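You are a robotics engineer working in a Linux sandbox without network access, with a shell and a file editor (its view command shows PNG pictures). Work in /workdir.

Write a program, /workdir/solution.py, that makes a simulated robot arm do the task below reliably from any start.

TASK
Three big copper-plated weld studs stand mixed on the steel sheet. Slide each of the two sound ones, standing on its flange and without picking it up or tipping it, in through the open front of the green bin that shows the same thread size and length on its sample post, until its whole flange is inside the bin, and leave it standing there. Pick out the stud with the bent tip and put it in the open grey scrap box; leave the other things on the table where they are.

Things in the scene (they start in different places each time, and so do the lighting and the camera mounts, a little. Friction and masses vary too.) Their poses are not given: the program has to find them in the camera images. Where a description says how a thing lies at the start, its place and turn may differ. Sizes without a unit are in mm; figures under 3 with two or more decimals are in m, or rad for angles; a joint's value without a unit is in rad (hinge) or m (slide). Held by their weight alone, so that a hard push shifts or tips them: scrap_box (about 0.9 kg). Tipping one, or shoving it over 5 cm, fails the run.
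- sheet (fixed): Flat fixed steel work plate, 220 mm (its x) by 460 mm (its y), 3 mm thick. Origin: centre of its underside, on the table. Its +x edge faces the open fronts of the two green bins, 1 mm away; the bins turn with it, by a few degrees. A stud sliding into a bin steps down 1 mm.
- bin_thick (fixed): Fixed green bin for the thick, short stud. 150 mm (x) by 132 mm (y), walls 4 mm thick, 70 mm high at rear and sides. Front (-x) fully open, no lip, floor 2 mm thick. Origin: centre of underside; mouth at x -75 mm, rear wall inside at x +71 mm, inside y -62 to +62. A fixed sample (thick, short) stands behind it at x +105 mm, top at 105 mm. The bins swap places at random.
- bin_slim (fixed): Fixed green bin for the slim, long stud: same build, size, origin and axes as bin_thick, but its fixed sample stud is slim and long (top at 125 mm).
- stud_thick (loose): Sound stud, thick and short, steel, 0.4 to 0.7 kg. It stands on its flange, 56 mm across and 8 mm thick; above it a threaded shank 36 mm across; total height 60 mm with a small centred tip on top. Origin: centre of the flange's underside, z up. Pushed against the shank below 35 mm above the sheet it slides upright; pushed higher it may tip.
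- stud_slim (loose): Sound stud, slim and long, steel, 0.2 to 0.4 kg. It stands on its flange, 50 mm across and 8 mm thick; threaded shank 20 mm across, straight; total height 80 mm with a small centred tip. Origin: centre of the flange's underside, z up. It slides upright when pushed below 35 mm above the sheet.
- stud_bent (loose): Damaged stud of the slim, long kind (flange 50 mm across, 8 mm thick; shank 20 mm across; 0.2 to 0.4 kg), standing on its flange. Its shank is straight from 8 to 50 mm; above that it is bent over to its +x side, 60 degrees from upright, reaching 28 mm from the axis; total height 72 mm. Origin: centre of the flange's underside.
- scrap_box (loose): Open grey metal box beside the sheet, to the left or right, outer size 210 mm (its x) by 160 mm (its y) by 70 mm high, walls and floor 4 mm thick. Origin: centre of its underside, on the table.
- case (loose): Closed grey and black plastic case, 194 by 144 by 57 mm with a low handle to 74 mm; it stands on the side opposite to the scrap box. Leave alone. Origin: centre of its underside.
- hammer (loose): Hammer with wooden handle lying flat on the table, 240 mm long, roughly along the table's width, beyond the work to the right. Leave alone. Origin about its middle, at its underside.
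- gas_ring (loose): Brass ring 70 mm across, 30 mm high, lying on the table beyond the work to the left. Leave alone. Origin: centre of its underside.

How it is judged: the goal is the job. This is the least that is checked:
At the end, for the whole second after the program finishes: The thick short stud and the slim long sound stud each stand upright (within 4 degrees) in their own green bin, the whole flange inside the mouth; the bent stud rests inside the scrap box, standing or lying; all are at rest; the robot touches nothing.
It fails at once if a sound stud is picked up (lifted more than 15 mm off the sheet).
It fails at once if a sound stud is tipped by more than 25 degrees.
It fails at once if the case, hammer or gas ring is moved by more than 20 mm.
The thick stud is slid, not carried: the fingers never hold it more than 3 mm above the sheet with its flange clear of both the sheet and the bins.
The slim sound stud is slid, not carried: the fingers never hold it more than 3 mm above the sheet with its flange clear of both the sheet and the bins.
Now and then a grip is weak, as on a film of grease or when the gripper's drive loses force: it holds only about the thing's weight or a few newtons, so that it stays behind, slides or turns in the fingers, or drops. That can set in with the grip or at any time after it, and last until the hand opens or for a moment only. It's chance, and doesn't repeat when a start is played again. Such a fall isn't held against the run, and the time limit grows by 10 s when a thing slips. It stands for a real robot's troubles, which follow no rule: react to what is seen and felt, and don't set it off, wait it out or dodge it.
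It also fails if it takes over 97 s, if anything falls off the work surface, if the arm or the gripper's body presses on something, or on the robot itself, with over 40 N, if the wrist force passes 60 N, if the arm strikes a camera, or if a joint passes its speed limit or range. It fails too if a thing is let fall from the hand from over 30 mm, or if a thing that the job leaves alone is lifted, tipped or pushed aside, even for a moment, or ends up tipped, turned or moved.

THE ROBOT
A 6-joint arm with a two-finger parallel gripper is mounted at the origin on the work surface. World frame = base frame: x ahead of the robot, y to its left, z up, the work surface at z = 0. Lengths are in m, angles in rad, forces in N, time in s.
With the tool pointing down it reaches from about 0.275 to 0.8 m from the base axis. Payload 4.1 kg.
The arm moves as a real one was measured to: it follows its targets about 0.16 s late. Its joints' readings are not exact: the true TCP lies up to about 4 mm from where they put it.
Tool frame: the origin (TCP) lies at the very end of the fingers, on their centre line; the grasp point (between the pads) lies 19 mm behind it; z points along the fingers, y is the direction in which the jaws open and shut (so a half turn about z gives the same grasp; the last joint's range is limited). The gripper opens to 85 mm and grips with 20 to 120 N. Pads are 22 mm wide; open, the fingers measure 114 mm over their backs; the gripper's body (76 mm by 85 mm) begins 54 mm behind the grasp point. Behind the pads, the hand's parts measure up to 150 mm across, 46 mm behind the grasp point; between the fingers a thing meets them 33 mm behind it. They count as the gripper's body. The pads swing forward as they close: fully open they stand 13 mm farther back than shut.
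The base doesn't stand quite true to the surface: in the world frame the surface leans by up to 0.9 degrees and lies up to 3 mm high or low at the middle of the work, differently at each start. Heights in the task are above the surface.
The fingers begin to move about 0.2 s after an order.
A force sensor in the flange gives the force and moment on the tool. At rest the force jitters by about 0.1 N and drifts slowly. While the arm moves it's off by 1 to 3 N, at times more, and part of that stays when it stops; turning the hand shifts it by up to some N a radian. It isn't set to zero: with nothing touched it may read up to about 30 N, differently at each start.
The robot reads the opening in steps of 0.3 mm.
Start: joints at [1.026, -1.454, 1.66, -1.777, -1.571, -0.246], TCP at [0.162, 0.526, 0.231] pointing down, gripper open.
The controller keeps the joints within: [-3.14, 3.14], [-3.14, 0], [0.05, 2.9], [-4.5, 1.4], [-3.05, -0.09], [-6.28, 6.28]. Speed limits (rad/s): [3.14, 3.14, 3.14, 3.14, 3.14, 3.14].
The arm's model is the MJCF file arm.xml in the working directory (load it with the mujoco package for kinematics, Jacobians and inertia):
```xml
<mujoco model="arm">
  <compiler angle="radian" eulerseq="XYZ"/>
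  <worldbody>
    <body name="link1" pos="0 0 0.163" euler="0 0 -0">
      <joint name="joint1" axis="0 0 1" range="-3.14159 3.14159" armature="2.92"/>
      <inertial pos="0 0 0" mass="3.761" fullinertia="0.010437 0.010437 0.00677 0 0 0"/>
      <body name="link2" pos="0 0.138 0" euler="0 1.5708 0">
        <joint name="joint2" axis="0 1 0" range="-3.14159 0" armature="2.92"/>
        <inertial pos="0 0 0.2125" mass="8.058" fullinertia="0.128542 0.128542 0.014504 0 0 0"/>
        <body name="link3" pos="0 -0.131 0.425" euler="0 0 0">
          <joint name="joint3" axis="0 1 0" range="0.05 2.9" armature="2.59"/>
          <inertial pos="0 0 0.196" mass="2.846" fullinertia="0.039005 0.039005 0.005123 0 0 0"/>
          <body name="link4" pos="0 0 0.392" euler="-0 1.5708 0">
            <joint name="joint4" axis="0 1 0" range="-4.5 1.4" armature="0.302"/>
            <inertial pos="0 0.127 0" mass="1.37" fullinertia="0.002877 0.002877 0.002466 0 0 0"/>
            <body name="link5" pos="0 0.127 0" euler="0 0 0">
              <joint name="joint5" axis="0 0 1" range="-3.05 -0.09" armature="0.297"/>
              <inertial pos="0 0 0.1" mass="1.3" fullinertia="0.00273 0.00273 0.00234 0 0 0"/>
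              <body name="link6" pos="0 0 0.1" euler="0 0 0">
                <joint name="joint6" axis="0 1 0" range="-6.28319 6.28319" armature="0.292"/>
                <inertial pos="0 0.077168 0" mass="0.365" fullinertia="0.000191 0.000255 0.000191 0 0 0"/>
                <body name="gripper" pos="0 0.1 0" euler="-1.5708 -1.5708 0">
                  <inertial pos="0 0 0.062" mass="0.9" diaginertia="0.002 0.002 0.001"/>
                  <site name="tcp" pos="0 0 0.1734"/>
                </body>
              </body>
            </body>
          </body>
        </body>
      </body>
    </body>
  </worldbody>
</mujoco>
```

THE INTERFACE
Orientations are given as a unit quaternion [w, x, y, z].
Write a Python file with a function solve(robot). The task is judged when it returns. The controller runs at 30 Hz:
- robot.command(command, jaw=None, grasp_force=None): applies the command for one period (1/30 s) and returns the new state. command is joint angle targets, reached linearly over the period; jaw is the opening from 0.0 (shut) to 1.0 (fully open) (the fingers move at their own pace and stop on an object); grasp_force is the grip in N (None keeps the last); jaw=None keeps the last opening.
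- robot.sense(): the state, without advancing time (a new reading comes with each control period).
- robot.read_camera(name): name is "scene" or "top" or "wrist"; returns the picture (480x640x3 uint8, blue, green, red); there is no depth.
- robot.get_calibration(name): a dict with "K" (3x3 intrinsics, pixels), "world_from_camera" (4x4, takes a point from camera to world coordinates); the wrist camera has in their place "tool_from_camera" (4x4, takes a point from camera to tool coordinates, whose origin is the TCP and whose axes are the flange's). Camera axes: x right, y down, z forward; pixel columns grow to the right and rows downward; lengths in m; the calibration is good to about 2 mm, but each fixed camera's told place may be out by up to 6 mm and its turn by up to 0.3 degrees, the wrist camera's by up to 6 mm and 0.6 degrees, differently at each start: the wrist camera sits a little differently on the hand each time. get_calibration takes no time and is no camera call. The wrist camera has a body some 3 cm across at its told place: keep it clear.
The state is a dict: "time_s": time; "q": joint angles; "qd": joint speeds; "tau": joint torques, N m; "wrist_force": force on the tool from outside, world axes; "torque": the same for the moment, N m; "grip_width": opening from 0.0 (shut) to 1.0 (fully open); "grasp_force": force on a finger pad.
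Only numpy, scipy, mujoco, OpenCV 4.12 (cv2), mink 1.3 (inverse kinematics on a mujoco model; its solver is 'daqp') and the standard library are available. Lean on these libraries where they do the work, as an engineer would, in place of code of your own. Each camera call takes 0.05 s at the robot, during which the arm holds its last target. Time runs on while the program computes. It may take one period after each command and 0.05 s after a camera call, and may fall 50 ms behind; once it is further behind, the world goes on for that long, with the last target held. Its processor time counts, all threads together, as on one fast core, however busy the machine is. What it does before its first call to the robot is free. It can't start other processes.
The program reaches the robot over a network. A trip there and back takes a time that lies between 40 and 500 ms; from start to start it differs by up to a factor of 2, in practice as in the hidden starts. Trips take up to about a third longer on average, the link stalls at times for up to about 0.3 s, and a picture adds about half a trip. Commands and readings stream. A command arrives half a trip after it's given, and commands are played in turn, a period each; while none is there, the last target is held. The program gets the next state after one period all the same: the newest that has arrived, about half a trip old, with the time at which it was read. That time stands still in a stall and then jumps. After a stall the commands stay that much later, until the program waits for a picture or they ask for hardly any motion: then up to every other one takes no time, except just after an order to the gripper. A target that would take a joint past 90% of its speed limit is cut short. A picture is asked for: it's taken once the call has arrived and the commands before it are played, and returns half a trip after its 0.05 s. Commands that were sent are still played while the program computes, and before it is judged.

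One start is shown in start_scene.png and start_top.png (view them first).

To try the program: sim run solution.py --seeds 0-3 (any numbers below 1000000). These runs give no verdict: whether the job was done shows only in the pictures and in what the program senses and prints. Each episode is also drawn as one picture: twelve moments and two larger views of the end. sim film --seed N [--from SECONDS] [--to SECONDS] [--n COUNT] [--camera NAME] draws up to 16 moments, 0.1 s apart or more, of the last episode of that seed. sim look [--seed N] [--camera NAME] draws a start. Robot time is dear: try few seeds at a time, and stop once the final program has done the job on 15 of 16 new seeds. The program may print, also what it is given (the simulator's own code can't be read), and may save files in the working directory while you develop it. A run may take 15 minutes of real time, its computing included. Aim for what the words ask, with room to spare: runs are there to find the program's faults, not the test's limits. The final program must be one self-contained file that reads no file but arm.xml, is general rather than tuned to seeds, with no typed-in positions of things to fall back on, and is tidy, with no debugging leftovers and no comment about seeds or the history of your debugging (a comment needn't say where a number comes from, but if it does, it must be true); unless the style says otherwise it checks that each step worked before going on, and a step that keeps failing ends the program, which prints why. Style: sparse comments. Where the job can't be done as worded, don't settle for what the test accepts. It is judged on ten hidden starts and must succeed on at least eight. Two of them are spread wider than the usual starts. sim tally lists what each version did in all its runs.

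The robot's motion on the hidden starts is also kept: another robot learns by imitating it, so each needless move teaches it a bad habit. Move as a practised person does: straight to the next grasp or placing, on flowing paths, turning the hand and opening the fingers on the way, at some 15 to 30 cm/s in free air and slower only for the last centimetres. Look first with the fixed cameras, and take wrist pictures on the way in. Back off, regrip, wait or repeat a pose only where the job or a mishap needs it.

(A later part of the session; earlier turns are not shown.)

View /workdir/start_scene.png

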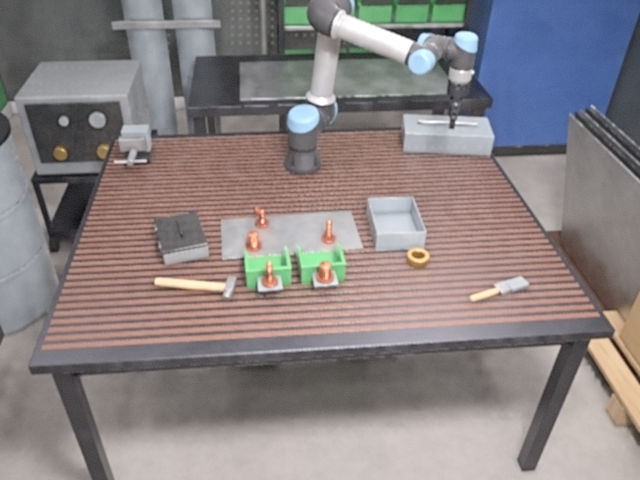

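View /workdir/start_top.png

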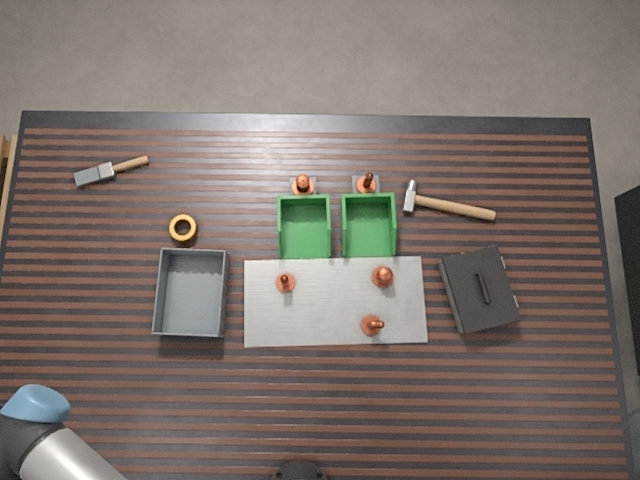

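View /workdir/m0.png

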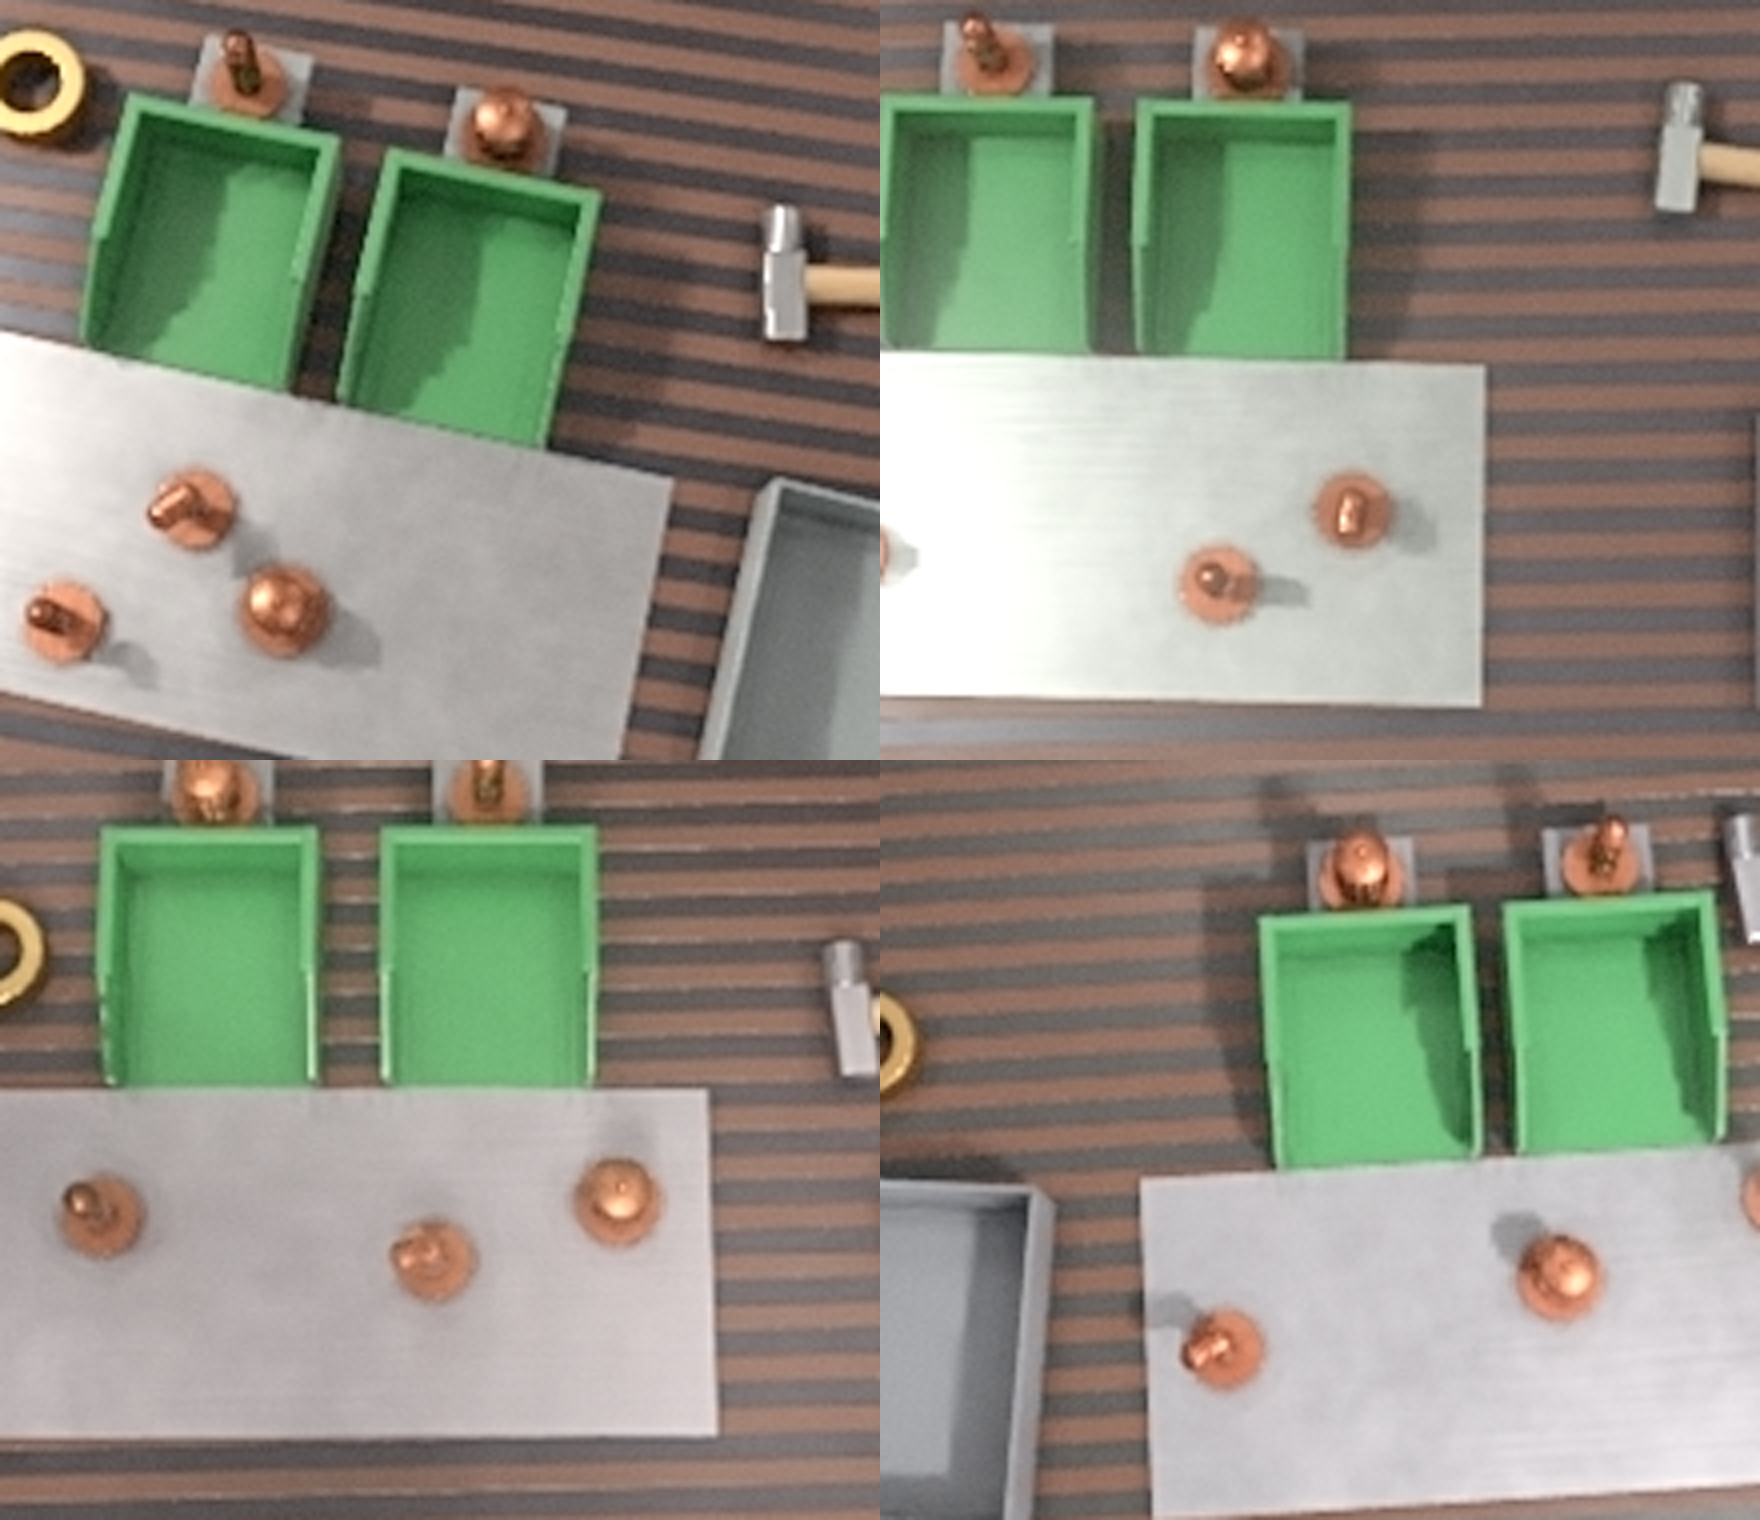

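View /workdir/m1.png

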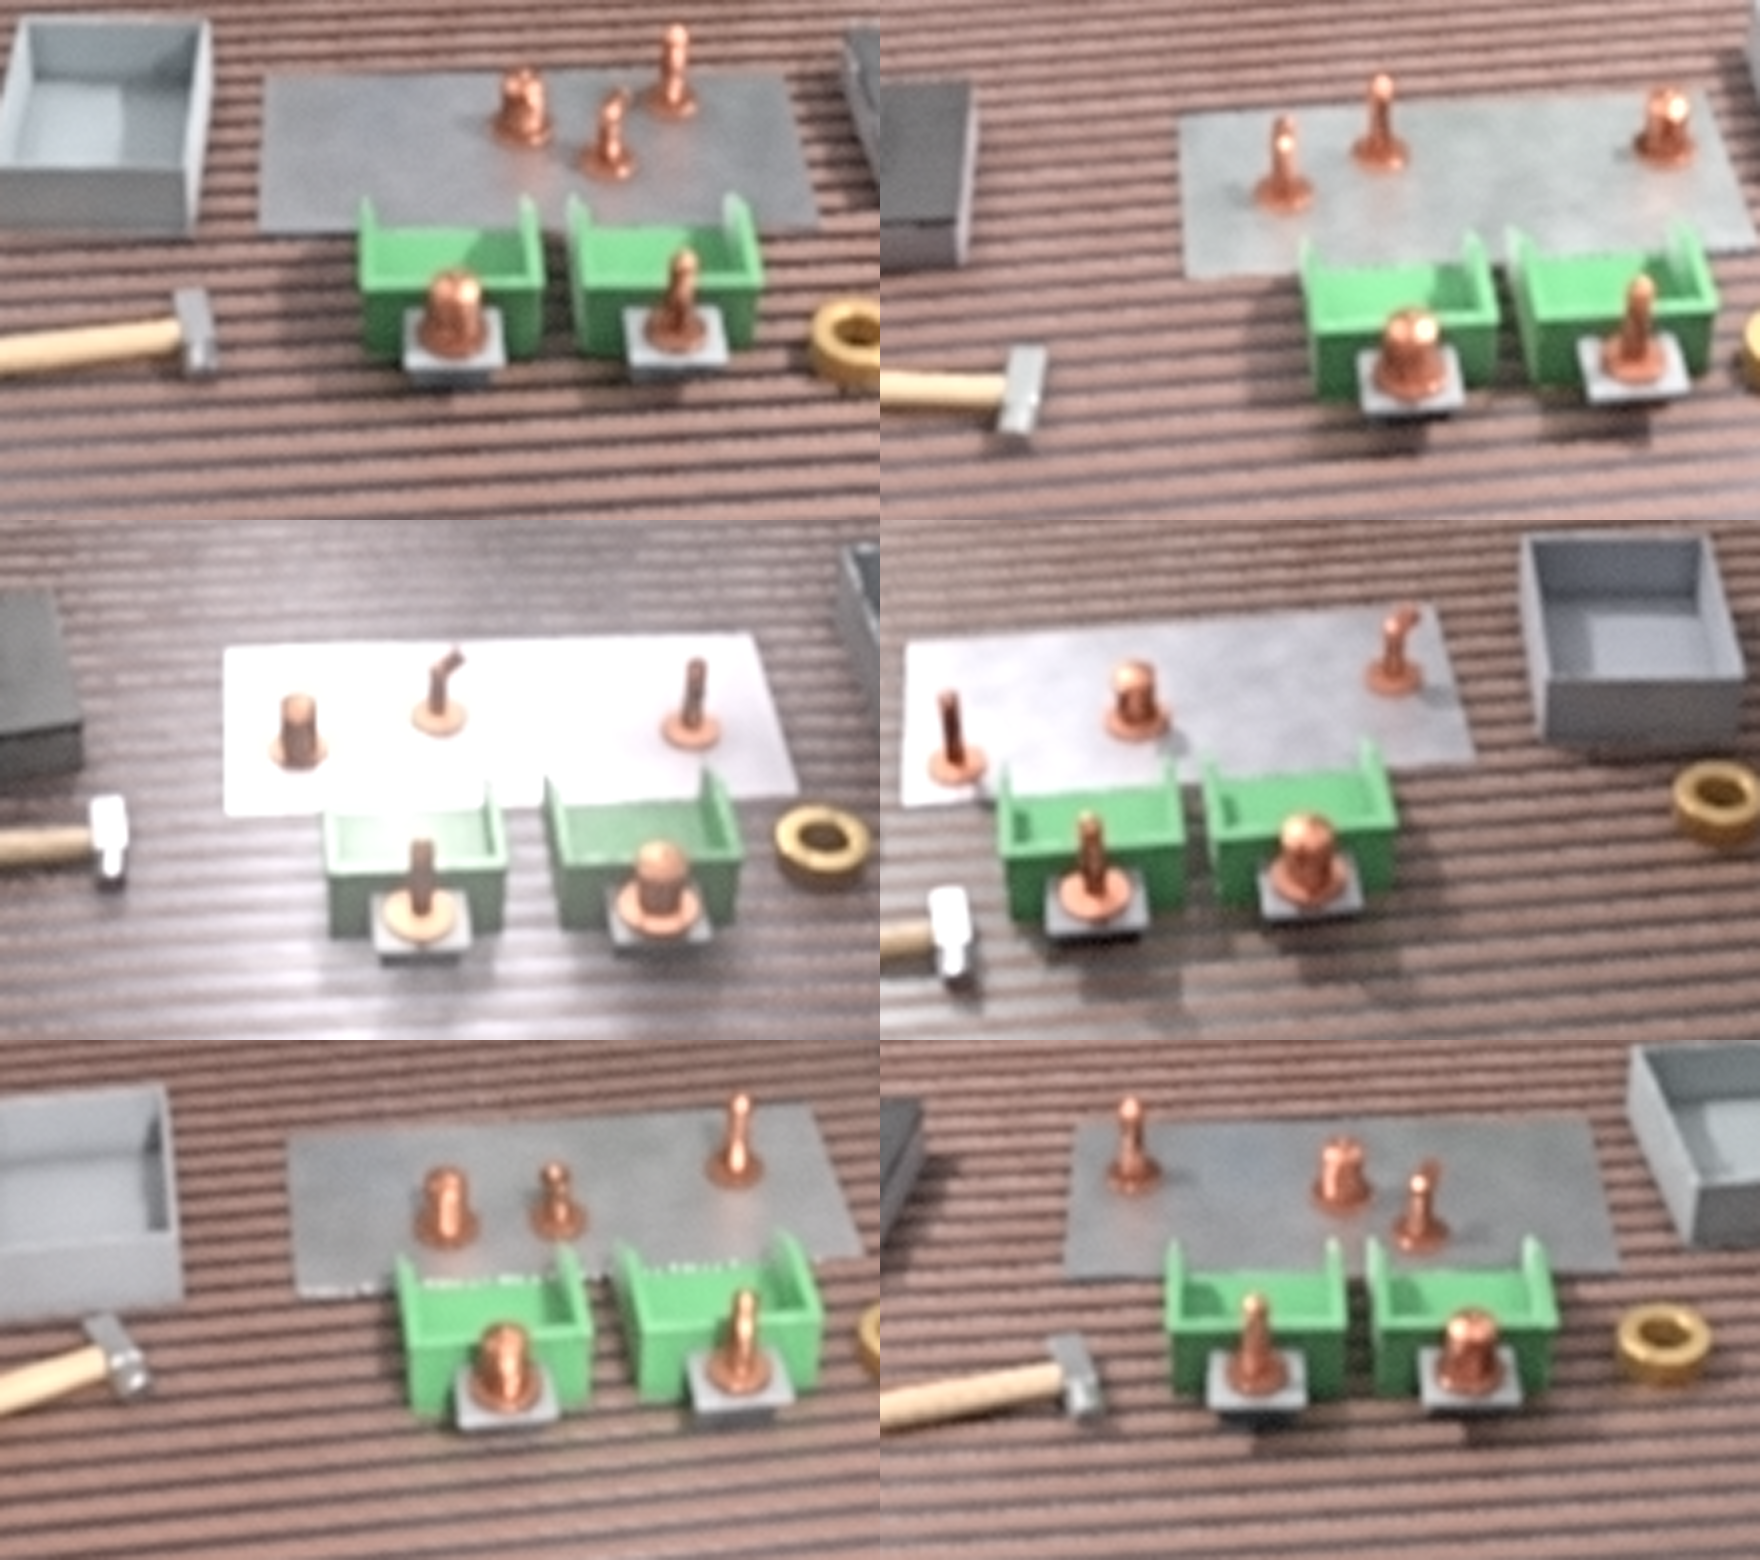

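```bash
cd /workdir; cat > t1.py <<'E'
import pickle,cv2,numpy as np,mujoco
D=[pickle.load(open('data/s%d.pkl'%i,'rb')) for i in range(24)]
def rect(d,z=0.0,n='top',res=0.0025):
    c=d[n+'_cal'];P=c['K']@np.linalg.inv(c['world_from_camera'])[:3]
    A=np.array([[0,-res,0.95],[-res,0,0.7],[0,0,z],[0,0,1]])
    return cv2.warpPerspective(d[n],P@A,(560,300),flags=cv2.INTER_LINEAR|cv2.WARP_INVERSE_MAP)
rows=[]
for i in (2,3,7,13,16,19):
    r=rect(D[i]); lab=cv2.cvtColor(r,cv2.COLOR_BGR2Lab).astype(np.float32)
    a=lab[...,1]-128
    f=r.astype(np.float32); red=(f[...,2]-f[...,1])/(f.mean(2)+20)
    g=lambda x:cv2.cvtColor(np.clip(x,0,255).astype(np.uint8),cv2.COLOR_GRAY2BGR)
    b=cv2.blur(red,(5,1)); k=np.ones((11,1),np.uint8)
    rows.append(np.hstack([r,g(128+a*4),g(cv2.morphologyEx(b,cv2.MORPH_CLOSE,k)*800+40)]))
cv2.imwrite('m0.png',np.vstack(rows))
m=mujoco.MjModel.from_xml_path('arm.xml');dd=mujoco.MjData(m);dd.qpos[:]=D[0]['s']['q'];mujoco.mj_kinematics(m,dd);print(dd.site_xmat.reshape(3,3).round(3),dd.site_xpos)
E
python t1.py; grep ran g.log | tr '\n' ' '
```

View /workdir/m0.png

```text
[[ 0.294  0.956 -0.   ]
 [ 0.956 -0.294 -0.   ]
 [-0.     0.    -1.   ]] [[0.16188452 0.52561376 0.23129953]]
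seed 0: ran (1.82 s) seed 1: ran (1.79 s) seed 2: ran (1.7 s) seed 3: ran (1.78 s) seed 4: ran (1.77 s) seed 5: ran (1.78 s) seed 6: ran (1.84 s) seed 7: ran (1.72 s) seed 8: ran (1.73 s) seed 9: ran (1.68 s) seed 10: ran (1.72 s) seed 11: ran (1.79 s) seed 12: ran (1.82 s) seed 13: ran (1.72 s) seed 14: ran (1.82 s) seed 15: ran (1.78 s) seed 16: ran (1.82 s) seed 17: ran (1.7 s) seed 18: ran (1.75 s) seed 19: ran (1.82 s) seed 20: ran (1.7 s) seed 21: ran (1.71 s) seed 22: ran (1.84 s) seed 23: ran (1.74 s)
```

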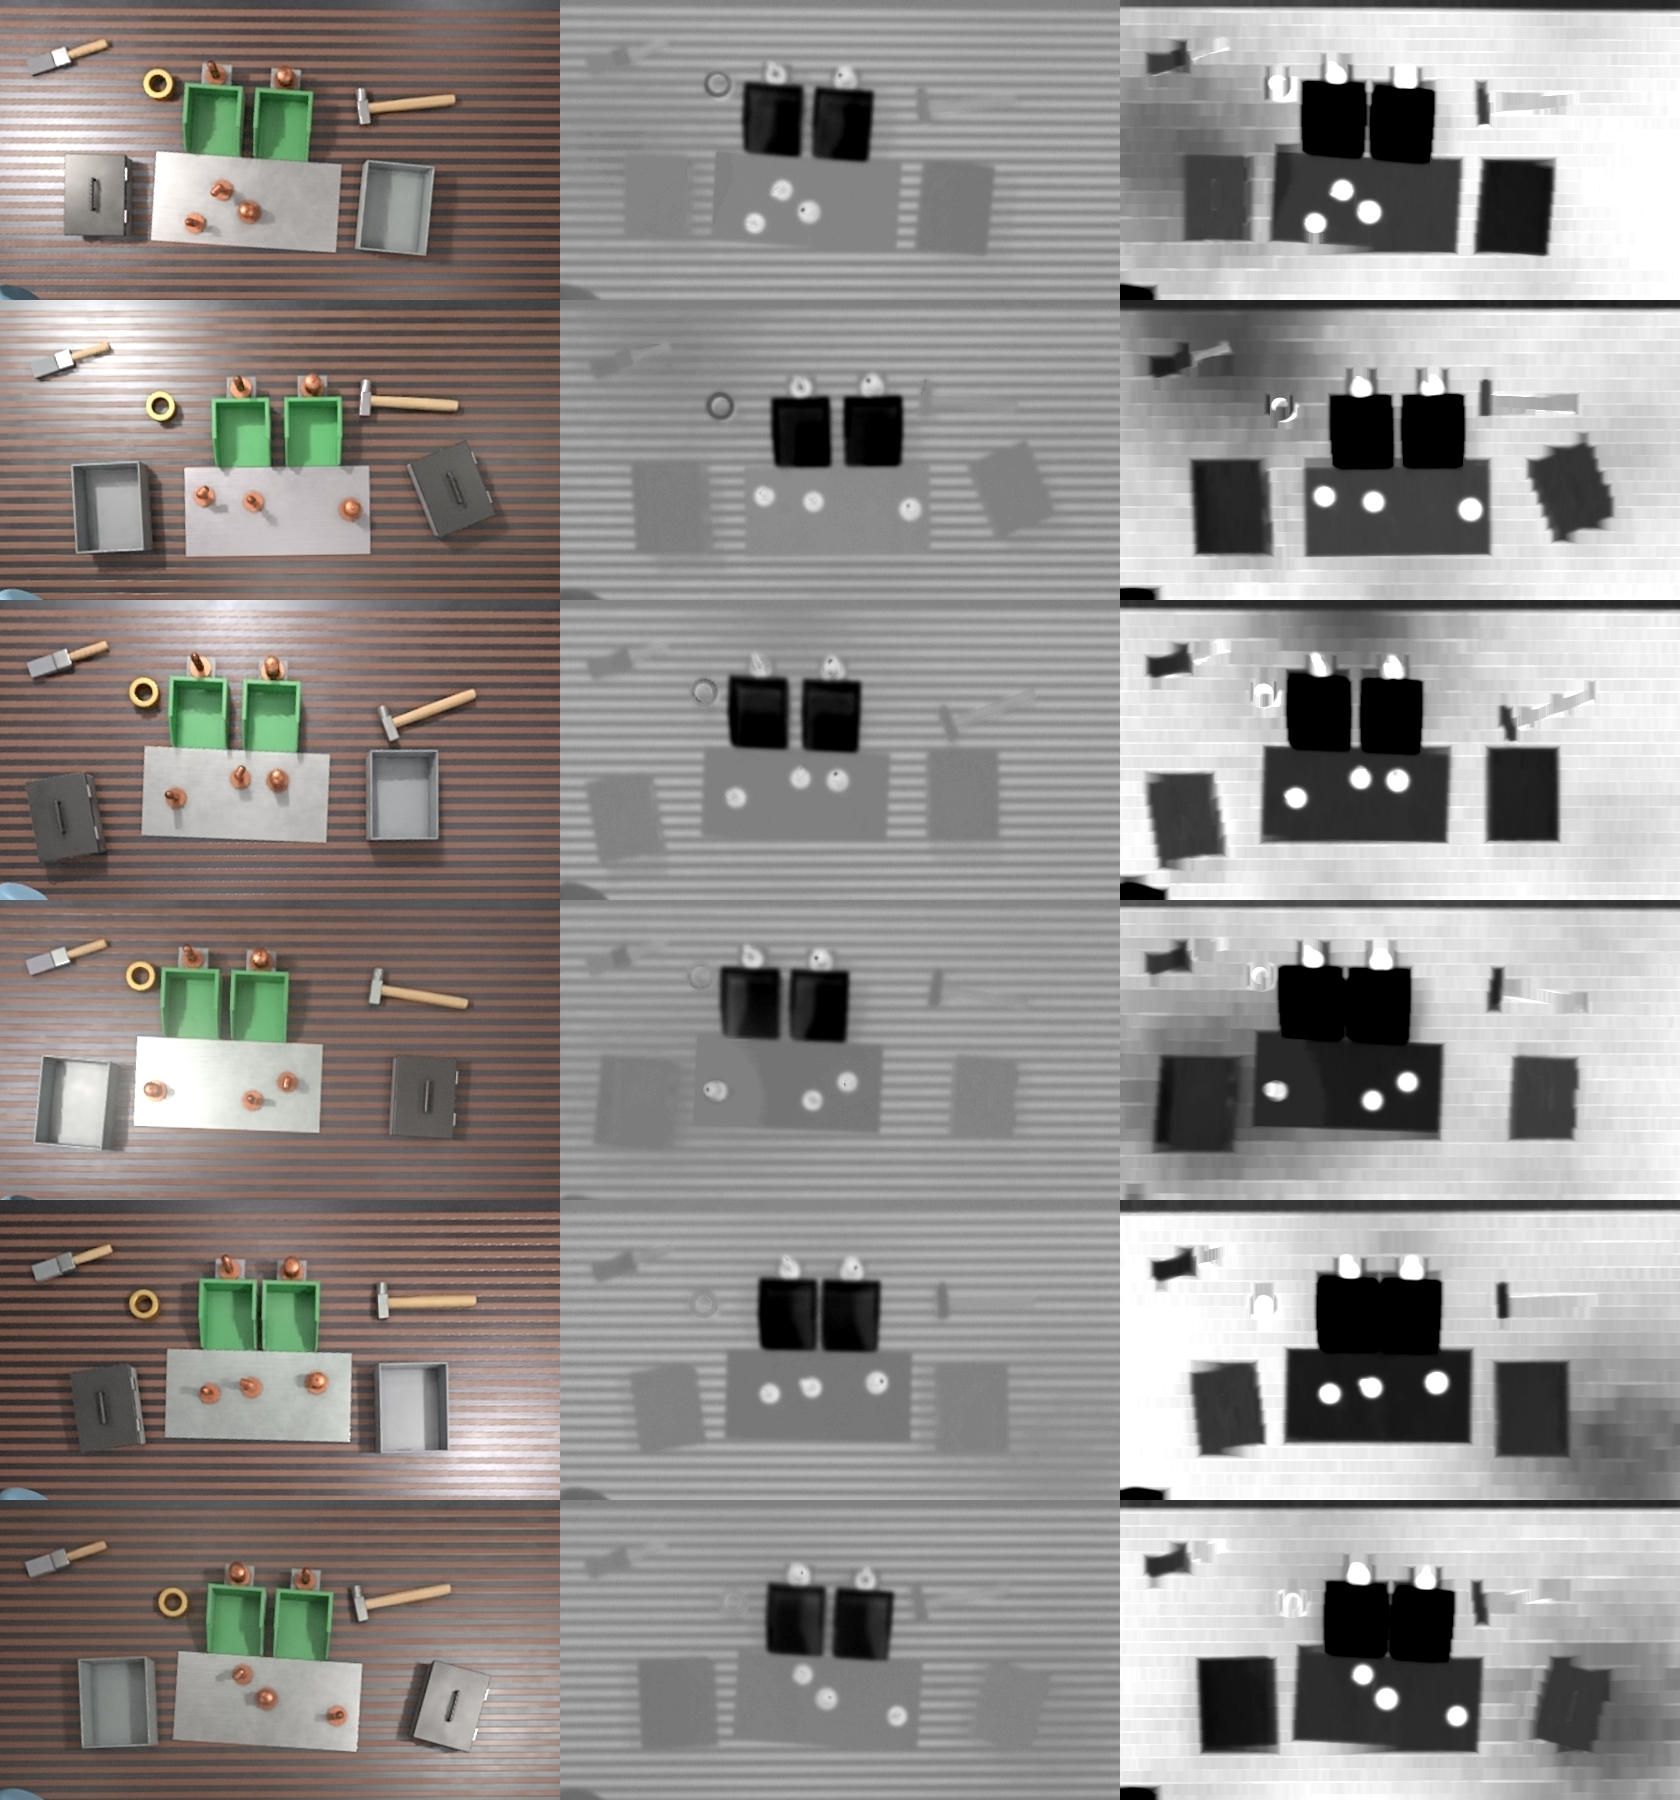

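```bash
cd /workdir; cat > part_a.py <<'E'
"""Scrap the bent weld stud and slide the two sound ones into their bins.

The sound studs are never gripped: the half-shut fingertips form a fork that
cradles the shank just above the flange and pushes it along a curve.
Hand poses are [x, y, z, yaw, lean]; the wrist camera is on the yaw side.
"""
from dataclasses import dataclass
from itertools import permutations, product

import cv2
import mink
import mujoco
import numpy as np
from scipy.ndimage import gaussian_filter1d
from scipy.optimize import least_squares
from scipy.spatial.transform import Rotation

cv2.setNumThreads(1)

RATE = 30
FULL_GAP = 0.085
SHEET_HALF, SHEET_TOP = np.array([0.110, 0.230]), 0.003
BIN_HALF, BIN_INNER, WALL_TOP = np.array([0.075, 0.066]), 0.062, 0.070
BOX_HALF, CASE_HALF, BOX_FLOOR = np.array([0.105, 0.080]), np.array([0.097, 0.072]), 0.004
FLANGE_RADIUS = {"thick": 0.028, "slim": 0.025, "bent": 0.025}
SHANK_RADIUS = {"thick": 0.018, "slim": 0.010, "bent": 0.010}
HEIGHT = {"thick": 0.060, "slim": 0.080, "bent": 0.072}
FLANGE_TOP = 0.008


class Failure(Exception):
    """A step could not be done; the message says why."""


# ---------------------------------------------------------------- geometry

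def unit(angle):
    return np.stack([np.cos(angle), np.sin(angle)], axis=-1)


def wrap(angle, period=2 * np.pi):
    return (angle + period / 2) % period - period / 2


def turn(yaw):
    c, s = np.cos(yaw), np.sin(yaw)
    return np.array([[c, -s, 0], [s, c, 0], [0, 0, 1]])


@dataclass
class Frame:
    """A place and a turn on the table."""
    xy: np.ndarray
    yaw: float

    def to_world(self, local):
        return np.asarray(local) @ turn(self.yaw)[:2, :2].T + self.xy

    def to_local(self, world):
        return (np.asarray(world) - self.xy) @ turn(self.yaw)[:2, :2]

    def place(self, parts, z=0.0):
        return [p @ turn(self.yaw).T + [*self.xy, z] for p in parts]


def rod(start, end, radius):
    start, end = np.array(start, float), np.array(end, float)
    axis = (end - start) / np.linalg.norm(end - start)
    ring = radius * unit(np.arange(20) * np.pi / 10) @ [np.cross([0, 1, 0], axis), [0, 1, 0]]
    return np.vstack([start + ring, end + ring])


def block(half, top):
    return np.array(list(product([-half[0], half[0]], [-half[1], half[1]], [0, top])))


def stud_shape(kind):
    """The stud as a list of convex point sets."""
    flange = rod([0, 0, 0], [0, 0, FLANGE_TOP], FLANGE_RADIUS[kind])
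    radius = SHANK_RADIUS[kind]
    if kind == "bent":
        elbow = [0, 0, 0.050]
        return [flange, rod([0, 0, 0], [0, 0, 0.053], radius), rod(elbow, [0.023, 0, 0.063], radius)]
    return [flange, rod([0, 0, 0], [0, 0, HEIGHT[kind] - 0.004], radius)]


SHAPE = {kind: stud_shape(kind) for kind in HEIGHT}
BIN_SHAPE = [np.array([[x, side * y, z] for side in (-1, 1) for x, y, z in
                       [(-0.075, 0.066, 0), (0.075, 0.066, 0), (0.079, 0.070, 0.070), (-0.01, 0.070, 0.070)]])]


# ------------------------------------------------------------------ vision

class View:
    """A picture with its camera. `red` is positive on copper, negative on green."""

    def __init__(self, image, intrinsics, world_from_camera):
        lab = cv2.cvtColor(image, cv2.COLOR_BGR2Lab).astype(np.float32)
        self.light, self.red, self.yellow = lab[..., 0], lab[..., 1] - 128, lab[..., 2] - 128
        self.eye = world_from_camera[:3, 3]
        self.matrix = intrinsics @ np.linalg.inv(world_from_camera)[:3]

    def project(self, points):
        p = np.asarray(points) @ self.matrix[:, :3].T + self.matrix[:, 3]
        return p[..., :2] / p[..., 2:]

    def on_plane(self, pixels, z):
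        pixels = np.asarray(pixels, float)
        rays = np.concatenate([pixels, np.ones_like(pixels[..., :1])], -1) @ np.linalg.inv(self.matrix[:, :3]).T
        return self.eye[:2] + rays[..., :2] * (z - self.eye[2]) / rays[..., 2:]

    def hull(self, part):
        return cv2.convexHull(self.project(part).astype(np.float32))[:, 0]

    def mask(self, parts):
        mask = np.zeros(self.red.shape, np.uint8)
        for part in parts:
            cv2.fillConvexPoly(mask, np.round(self.hull(part)).astype(np.int32), 1)
        return mask

    def cover(self, parts, pixels, blur):
        """How far the blurred silhouette of convex parts covers each pixel, 0 to 1."""
        outside = np.inf
        for part in parts:
            hull = self.hull(part)
            edges = np.roll(hull, -1, 0) - hull
            normals = edges[:, ::-1] * np.float32([1, -1]) / (np.linalg.norm(edges, axis=1)[:, None] + 1e-9)
            outside = np.minimum(outside, (normals @ pixels.T - (normals * hull).sum(1)[:, None]).max(0))
        return 0.5 - 0.5 * np.tanh(outside.astype(float) / blur)


class Patch:
    """The pixels of a 0-to-1 feature image around a thing, to compare silhouettes with."""

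    def __init__(self, view, feature, parts, margin, usable=None, step=1, blur=1.5):
        near = cv2.dilate(view.mask(parts), np.ones((2 * margin + 1,) * 2, np.uint8)) > 0
        if usable is not None:
            near &= usable
        rows, cols = (step * index for index in np.nonzero(near[::step, ::step]))
        self.view, self.blur = view, blur
        self.pixels = np.float32([cols, rows]).T
        self.values = feature[rows, cols]

    def misfit(self, parts):
        return self.view.cover(parts, self.pixels, self.blur) - self.values


def fit(misfit, start, scale, rounds=8):
    """Least squares in steps of the order of `scale`; returns the parameters and the summed squares."""
    start, scale = np.array(start, float), np.array(scale, float)
    result = least_squares(lambda u: misfit(start + (u - 1) * scale), np.ones(len(start)),
                           diff_step=0.02, max_nfev=rounds, ftol=3e-3, xtol=1e-3)
    return start + (result.x - 1) * scale, 2 * result.cost


def ramp(values, low, high):
    return np.clip((values - low) / (high - low), 0, 1)


def blobs(mask, least_area):
    """Pixel lists of the connected regions, largest first."""
    _, labels, stats, _ = cv2.connectedComponentsWithStats(mask.astype(np.uint8), connectivity=4)
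    order = 1 + np.argsort(-stats[1:, cv2.CC_STAT_AREA])
    return [cv2.findNonZero((labels == i).astype(np.uint8))[:, 0].astype(float)
            for i in order if stats[i, cv2.CC_STAT_AREA] >= least_area]


def rectangle(points):
    """Frame of the enclosing rectangle, turned less than 45 degrees, and its size."""
    centre, _, degrees = cv2.minAreaRect(np.float32(points))
    frame = Frame(np.array(centre), wrap(np.radians(degrees), np.pi / 2))
    return frame, np.ptp(frame.to_local(points), axis=0)


def find_bins(top):
    regions = blobs(top.red < -14, 1200)
    points = [top.on_plane(r, WALL_TOP / 2) for r in regions]
    points = [p for p in points if 0.3 < np.linalg.norm(p.mean(0)) < 0.95]
    if not points:
        raise Failure("the green bins are not in sight")
    pair, size = rectangle(np.vstack(points[:2]))
    if not 0.25 < size[1] < 0.5:
        raise Failure("the green patches do not look like two bins")

    def frames(p):
        return [Frame(Frame(p[:2], p[2]).to_world([0, side * p[3]]), p[2]) for side in (-1, 1)]

    def parts(p):
        return [frame.place(BIN_SHAPE)[0] for frame in frames(p)]

    start = np.array([*pair.xy, pair.yaw, size[1] / 2 - BIN_HALF[1]])
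    patch = Patch(top, ramp(-top.red, 0, 24), parts(start), 8)
    return frames(fit(lambda p: patch.misfit(parts(p)), start, [0.005, 0.005, 0.03, 0.005])[0])


def plain_areas(top):
    """1 where the table's red slats are covered by something grey."""
    closed = cv2.morphologyEx(cv2.blur(top.red, (3, 1)), cv2.MORPH_CLOSE, np.ones((11, 1), np.uint8))
    slats = np.percentile(closed[top.mask([block([0.3, 0.7], 0) + [0.55, 0, 0]]) > 0], 60)
    return 1 - ramp(closed, 0.25 * slats, 0.75 * slats)


def find_sheet(top, plain, bins):
    row = Frame((bins[0].xy + bins[1].xy) / 2, bins[0].yaw)
    x = -BIN_HALF[0] - 0.001 - SHEET_HALF[0]
    ys = np.arange(-0.4, 0.4, 0.002)
    grid = row.to_world(np.stack(np.meshgrid(x + np.linspace(-0.09, 0.09, 19), ys), -1))
    pixels = top.project(np.dstack([grid, np.zeros(grid.shape[:2])])).astype(np.float32)
    profile = np.percentile(cv2.remap(plain, pixels, None, cv2.INTER_LINEAR), 70, axis=1)
    template = np.r_[-np.ones(6), np.ones(round(SHEET_HALF[1] / 0.001)), -np.ones(6)]
    score = np.convolve(profile - 0.5, template, "same")
    return Frame(row.to_world([x, ys[score.argmax()]]), row.yaw)


def find_box_and_case(top, scene, plain, sheet):
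    """The two grey things beside the sheet; the box is the larger and lighter one."""
    rest = (plain > 0.5) & (top.red > -10) & (top.mask(sheet.place([block(SHEET_HALF + 0.008, 0)])) == 0)
    rest = cv2.morphologyEx(rest.astype(np.uint8), cv2.MORPH_OPEN, np.ones((15, 15), np.uint8))
    found = {}
    for region in blobs(rest, 2500):
        points = top.on_plane(region, WALL_TOP / 2)
        frame, size = rectangle(points)
        x, y = sheet.to_local(frame.xy)
        if abs(x) > 0.3 or not 0.25 < abs(y) < 0.7 or np.sign(y) in found:
            continue
        if size[1] > size[0]:
            frame.yaw += np.pi / 2
        lid = frame.place([block(CASE_HALF - 0.01, 0)], 0.055)
        score = 3 * np.log(len(region)) + sum(np.log(np.median(v.light[v.mask(lid) > 0])) for v in (top, scene))
        found[np.sign(y)] = score, frame
    if len(found) < 2:
        raise Failure("the scrap box and the case cannot be told apart")
    (_, case), (_, box) = sorted(found.values(), key=lambda item: item[0])
    find_box_and_case.margin = abs(found[1][0]-found[-1][0])
    shape = [block(BOX_HALF, WALL_TOP)]
    patch = Patch(top, plain, box.place(shape), 5, step=2)
    p, _ = fit(lambda p: patch.misfit(Frame(p[:2], p[2]).place(shape)), [*box.xy, box.yaw], [0.005, 0.005, 0.05])
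    return Frame(p[:2], p[2]), case
E
cat > t2.py <<'E'
import pickle,time
from part_a import *
ims=[]
for i in range(24):
    d=pickle.load(open('data/s%d.pkl'%i,'rb'));t=time.time()
    top,scene=[View(d[n],d[n+'_cal']['K'],d[n+'_cal']['world_from_camera']) for n in('top','scene')]
    bins=find_bins(top);pl=plain_areas(top);sh=find_sheet(top,pl,bins);box,case=find_box_and_case(top,scene,pl,sh)
    st=[sh.to_local(top.on_plane(b.mean(0),0.015)) for b in blobs((top.red>16)&(top.mask(sh.place([block(SHEET_HALF,0)]))>0),100)]
    print(i,round(time.time()-t,2),sh.xy.round(3),round(np.degrees(sh.yaw),1),[sh.to_local(b.xy)[1].round(3).item() for b in bins],sh.to_local(box.xy).round(3),round(find_box_and_case.margin,2),np.round(st,3).tolist())
    im=cv2.resize(d['top'],None,fx=2,fy=2)
    for p,c in [(b.place(BIN_SHAPE)[0],(0,0,255)) for b in bins]+[(sh.place([block(SHEET_HALF,.003)])[0],(255,0,0)),(box.place([block(BOX_HALF,.07)])[0],(0,255,255)),(case.place([block(CASE_HALF,.057)])[0],(255,0,255))]:
        cv2.polylines(im,[np.int32(top.hull(p)*2+1)],True,c,1)
    c=np.int32(top.project([*sh.xy,0])*2)
    ims.append(im[c[1]-250:c[1]+150,c[0]-450:c[0]+450] if c[0]>=450 else np.zeros((400,900,3),np.uint8))
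cv2.imwrite('m0.png',np.vstack([np.hstack([ims[i] for i in r]) for r in ((1,2),(3,13),(12,15),(19,20))]))
E
python t2.py
```

View /workdir/m0.png

```text
0 0.36 [ 0.425 -0.096] -4.6 [-0.076, 0.088] [0.003 0.401] 1.44 [[0.026, 0.114], [0.018, -0.132], [0.024, 0.015]]
1 0.15 [ 0.5   -0.044] 4.2 [-0.091, 0.079] [-0.03  -0.408] 1.11 [[0.046, -0.017], [-0.02, -0.101], [-0.014, 0.12]]
2 0.13 [0.445 0.087] -4.3 [-0.079, 0.087] [ 0.009 -0.364] 0.62 [[-0.025, -0.012], [-0.062, 0.12], [0.024, 0.059]]
3 0.1 [0.422 0.009] 0.7 [-0.091, 0.079] [0.011 0.394] 1.91 [[0.002, -0.181], [0.024, 0.057], [0.038, 0.178]]
4 0.09 [0.433 0.119] -4.3 [-0.082, 0.078] [-0.041  0.378] 1.08 [[0.024, 0.133], [0.026, -0.114], [0.031, 0.029]]
5 0.12 [0.444 0.128] -2.6 [-0.076, 0.076] [-0.19   0.383] 3.72 [[0.009, 0.016], [-0.009, -0.103], [-0.011, 0.153]]
6 0.1 [0.507 0.064] -1.1 [-0.092, 0.084] [-0.041  0.392] 1.07 [[0.032, -0.175], [-0.003, -0.057], [0.019, 0.148]]
7 0.1 [0.463 0.114] -2.6 [-0.085, 0.089] [ 0.012 -0.409] 1.7 [[0.04, -0.014], [0.04, -0.105], [-0.014, 0.141]]
8 0.09 [ 0.441 -0.028] 2.7 [-0.083, 0.079] [-0.303  0.608] 1.26 [[-0.006, 0.091], [-0.037, -0.151], [0.058, -0.041]]
9 0.1 [ 0.496 -0.064] 2.6 [-0.084, 0.088] [-0.042 -0.365] 1.01 [[-0.056, -0.178], [-0.022, 0.047], [0.035, 0.17]]
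10 0.1 [ 0.501 -0.107] -3.4 [-0.072, 0.072] [-0.055  0.395] 1.0 [[-0.039, -0.115], [0.032, -0.061], [0.018, 0.15]]
11 0.09 [ 0.485 -0.104] -4.2 [-0.081, 0.089] [ 0.034 -0.38 ] 2.16 [[0.029, -0.18], [-0.046, 0.036], [-0.065, 0.184]]
12 0.1 [0.464 0.132] -3.2 [-0.075, 0.075] [ 0.039 -0.401] 1.54 [[-0.04, 0.079], [0.024, -0.124], [0.066, 0.082]]
13 0.1 [0.489 0.128] -2.5 [-0.07, 0.094] [-0.066  0.337] 3.0 [[0.013, -0.145], [-0.038, -0.06]]
14 0.09 [0.488 0.118] 3.3 [-0.079, 0.083] [-0.019  0.391] 1.82 [[0.015, -0.166], [0.032, 0.124], [-0.031, 0.023]]
15 0.09 [0.447 0.136] -4.5 [-0.072, 0.076] [ 0.004 -0.397] 2.09 [[0.038, 0.124], [0.021, -0.182]]
16 0.09 [0.461 0.055] -1.6 [-0.074, 0.074] [-0.028 -0.372] 2.0 [[0.035, -0.145], [0.02, 0.017], [0.001, 0.118]]
17 0.1 [ 0.49  -0.002] -1.5 [-0.093, 0.077] [-0.029  0.391] 1.97 [[0.023, -0.093], [0.054, 0.165]]
18 0.09 [ 0.517 -0.021] -3.8 [-0.093, 0.081] [ 0.019 -0.386] 1.38 [[0.053, -0.103], [-0.054, 0.099], [0.063, 0.068]]
19 0.1 [0.445 0.033] -4.1 [-0.074, 0.086] [-0.036  0.356] 0.33 [[-0.022, -0.178], [0.011, -0.002], [0.063, 0.061]]
20 0.1 [ 0.453 -0.109] 0.6 [-0.085, 0.073] [-0.303  0.685] 0.48 [[0.026, -0.038], [-0.006, 0.18], [0.064, -0.189]]
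21 0.1 [ 0.508 -0.104] -3.5 [-0.083, 0.087] [-0.019  0.372] 1.77 [[0.027, -0.177], [-0.059, -0.003], [-0.062, 0.105]]
22 0.09 [0.477 0.004] 1.4 [-0.082, 0.09] [0.036 0.394] 2.34 [[-0.06, 0.064], [-0.044, 0.166], [-0.048, -0.119]]
23 0.11 [0.443 0.127] -4.1 [-0.082, 0.09] [ 0.041 -0.38 ] 1.65 [[0.048, 0.122], [-0.017, 0.018], [-0.002, -0.111]]
```

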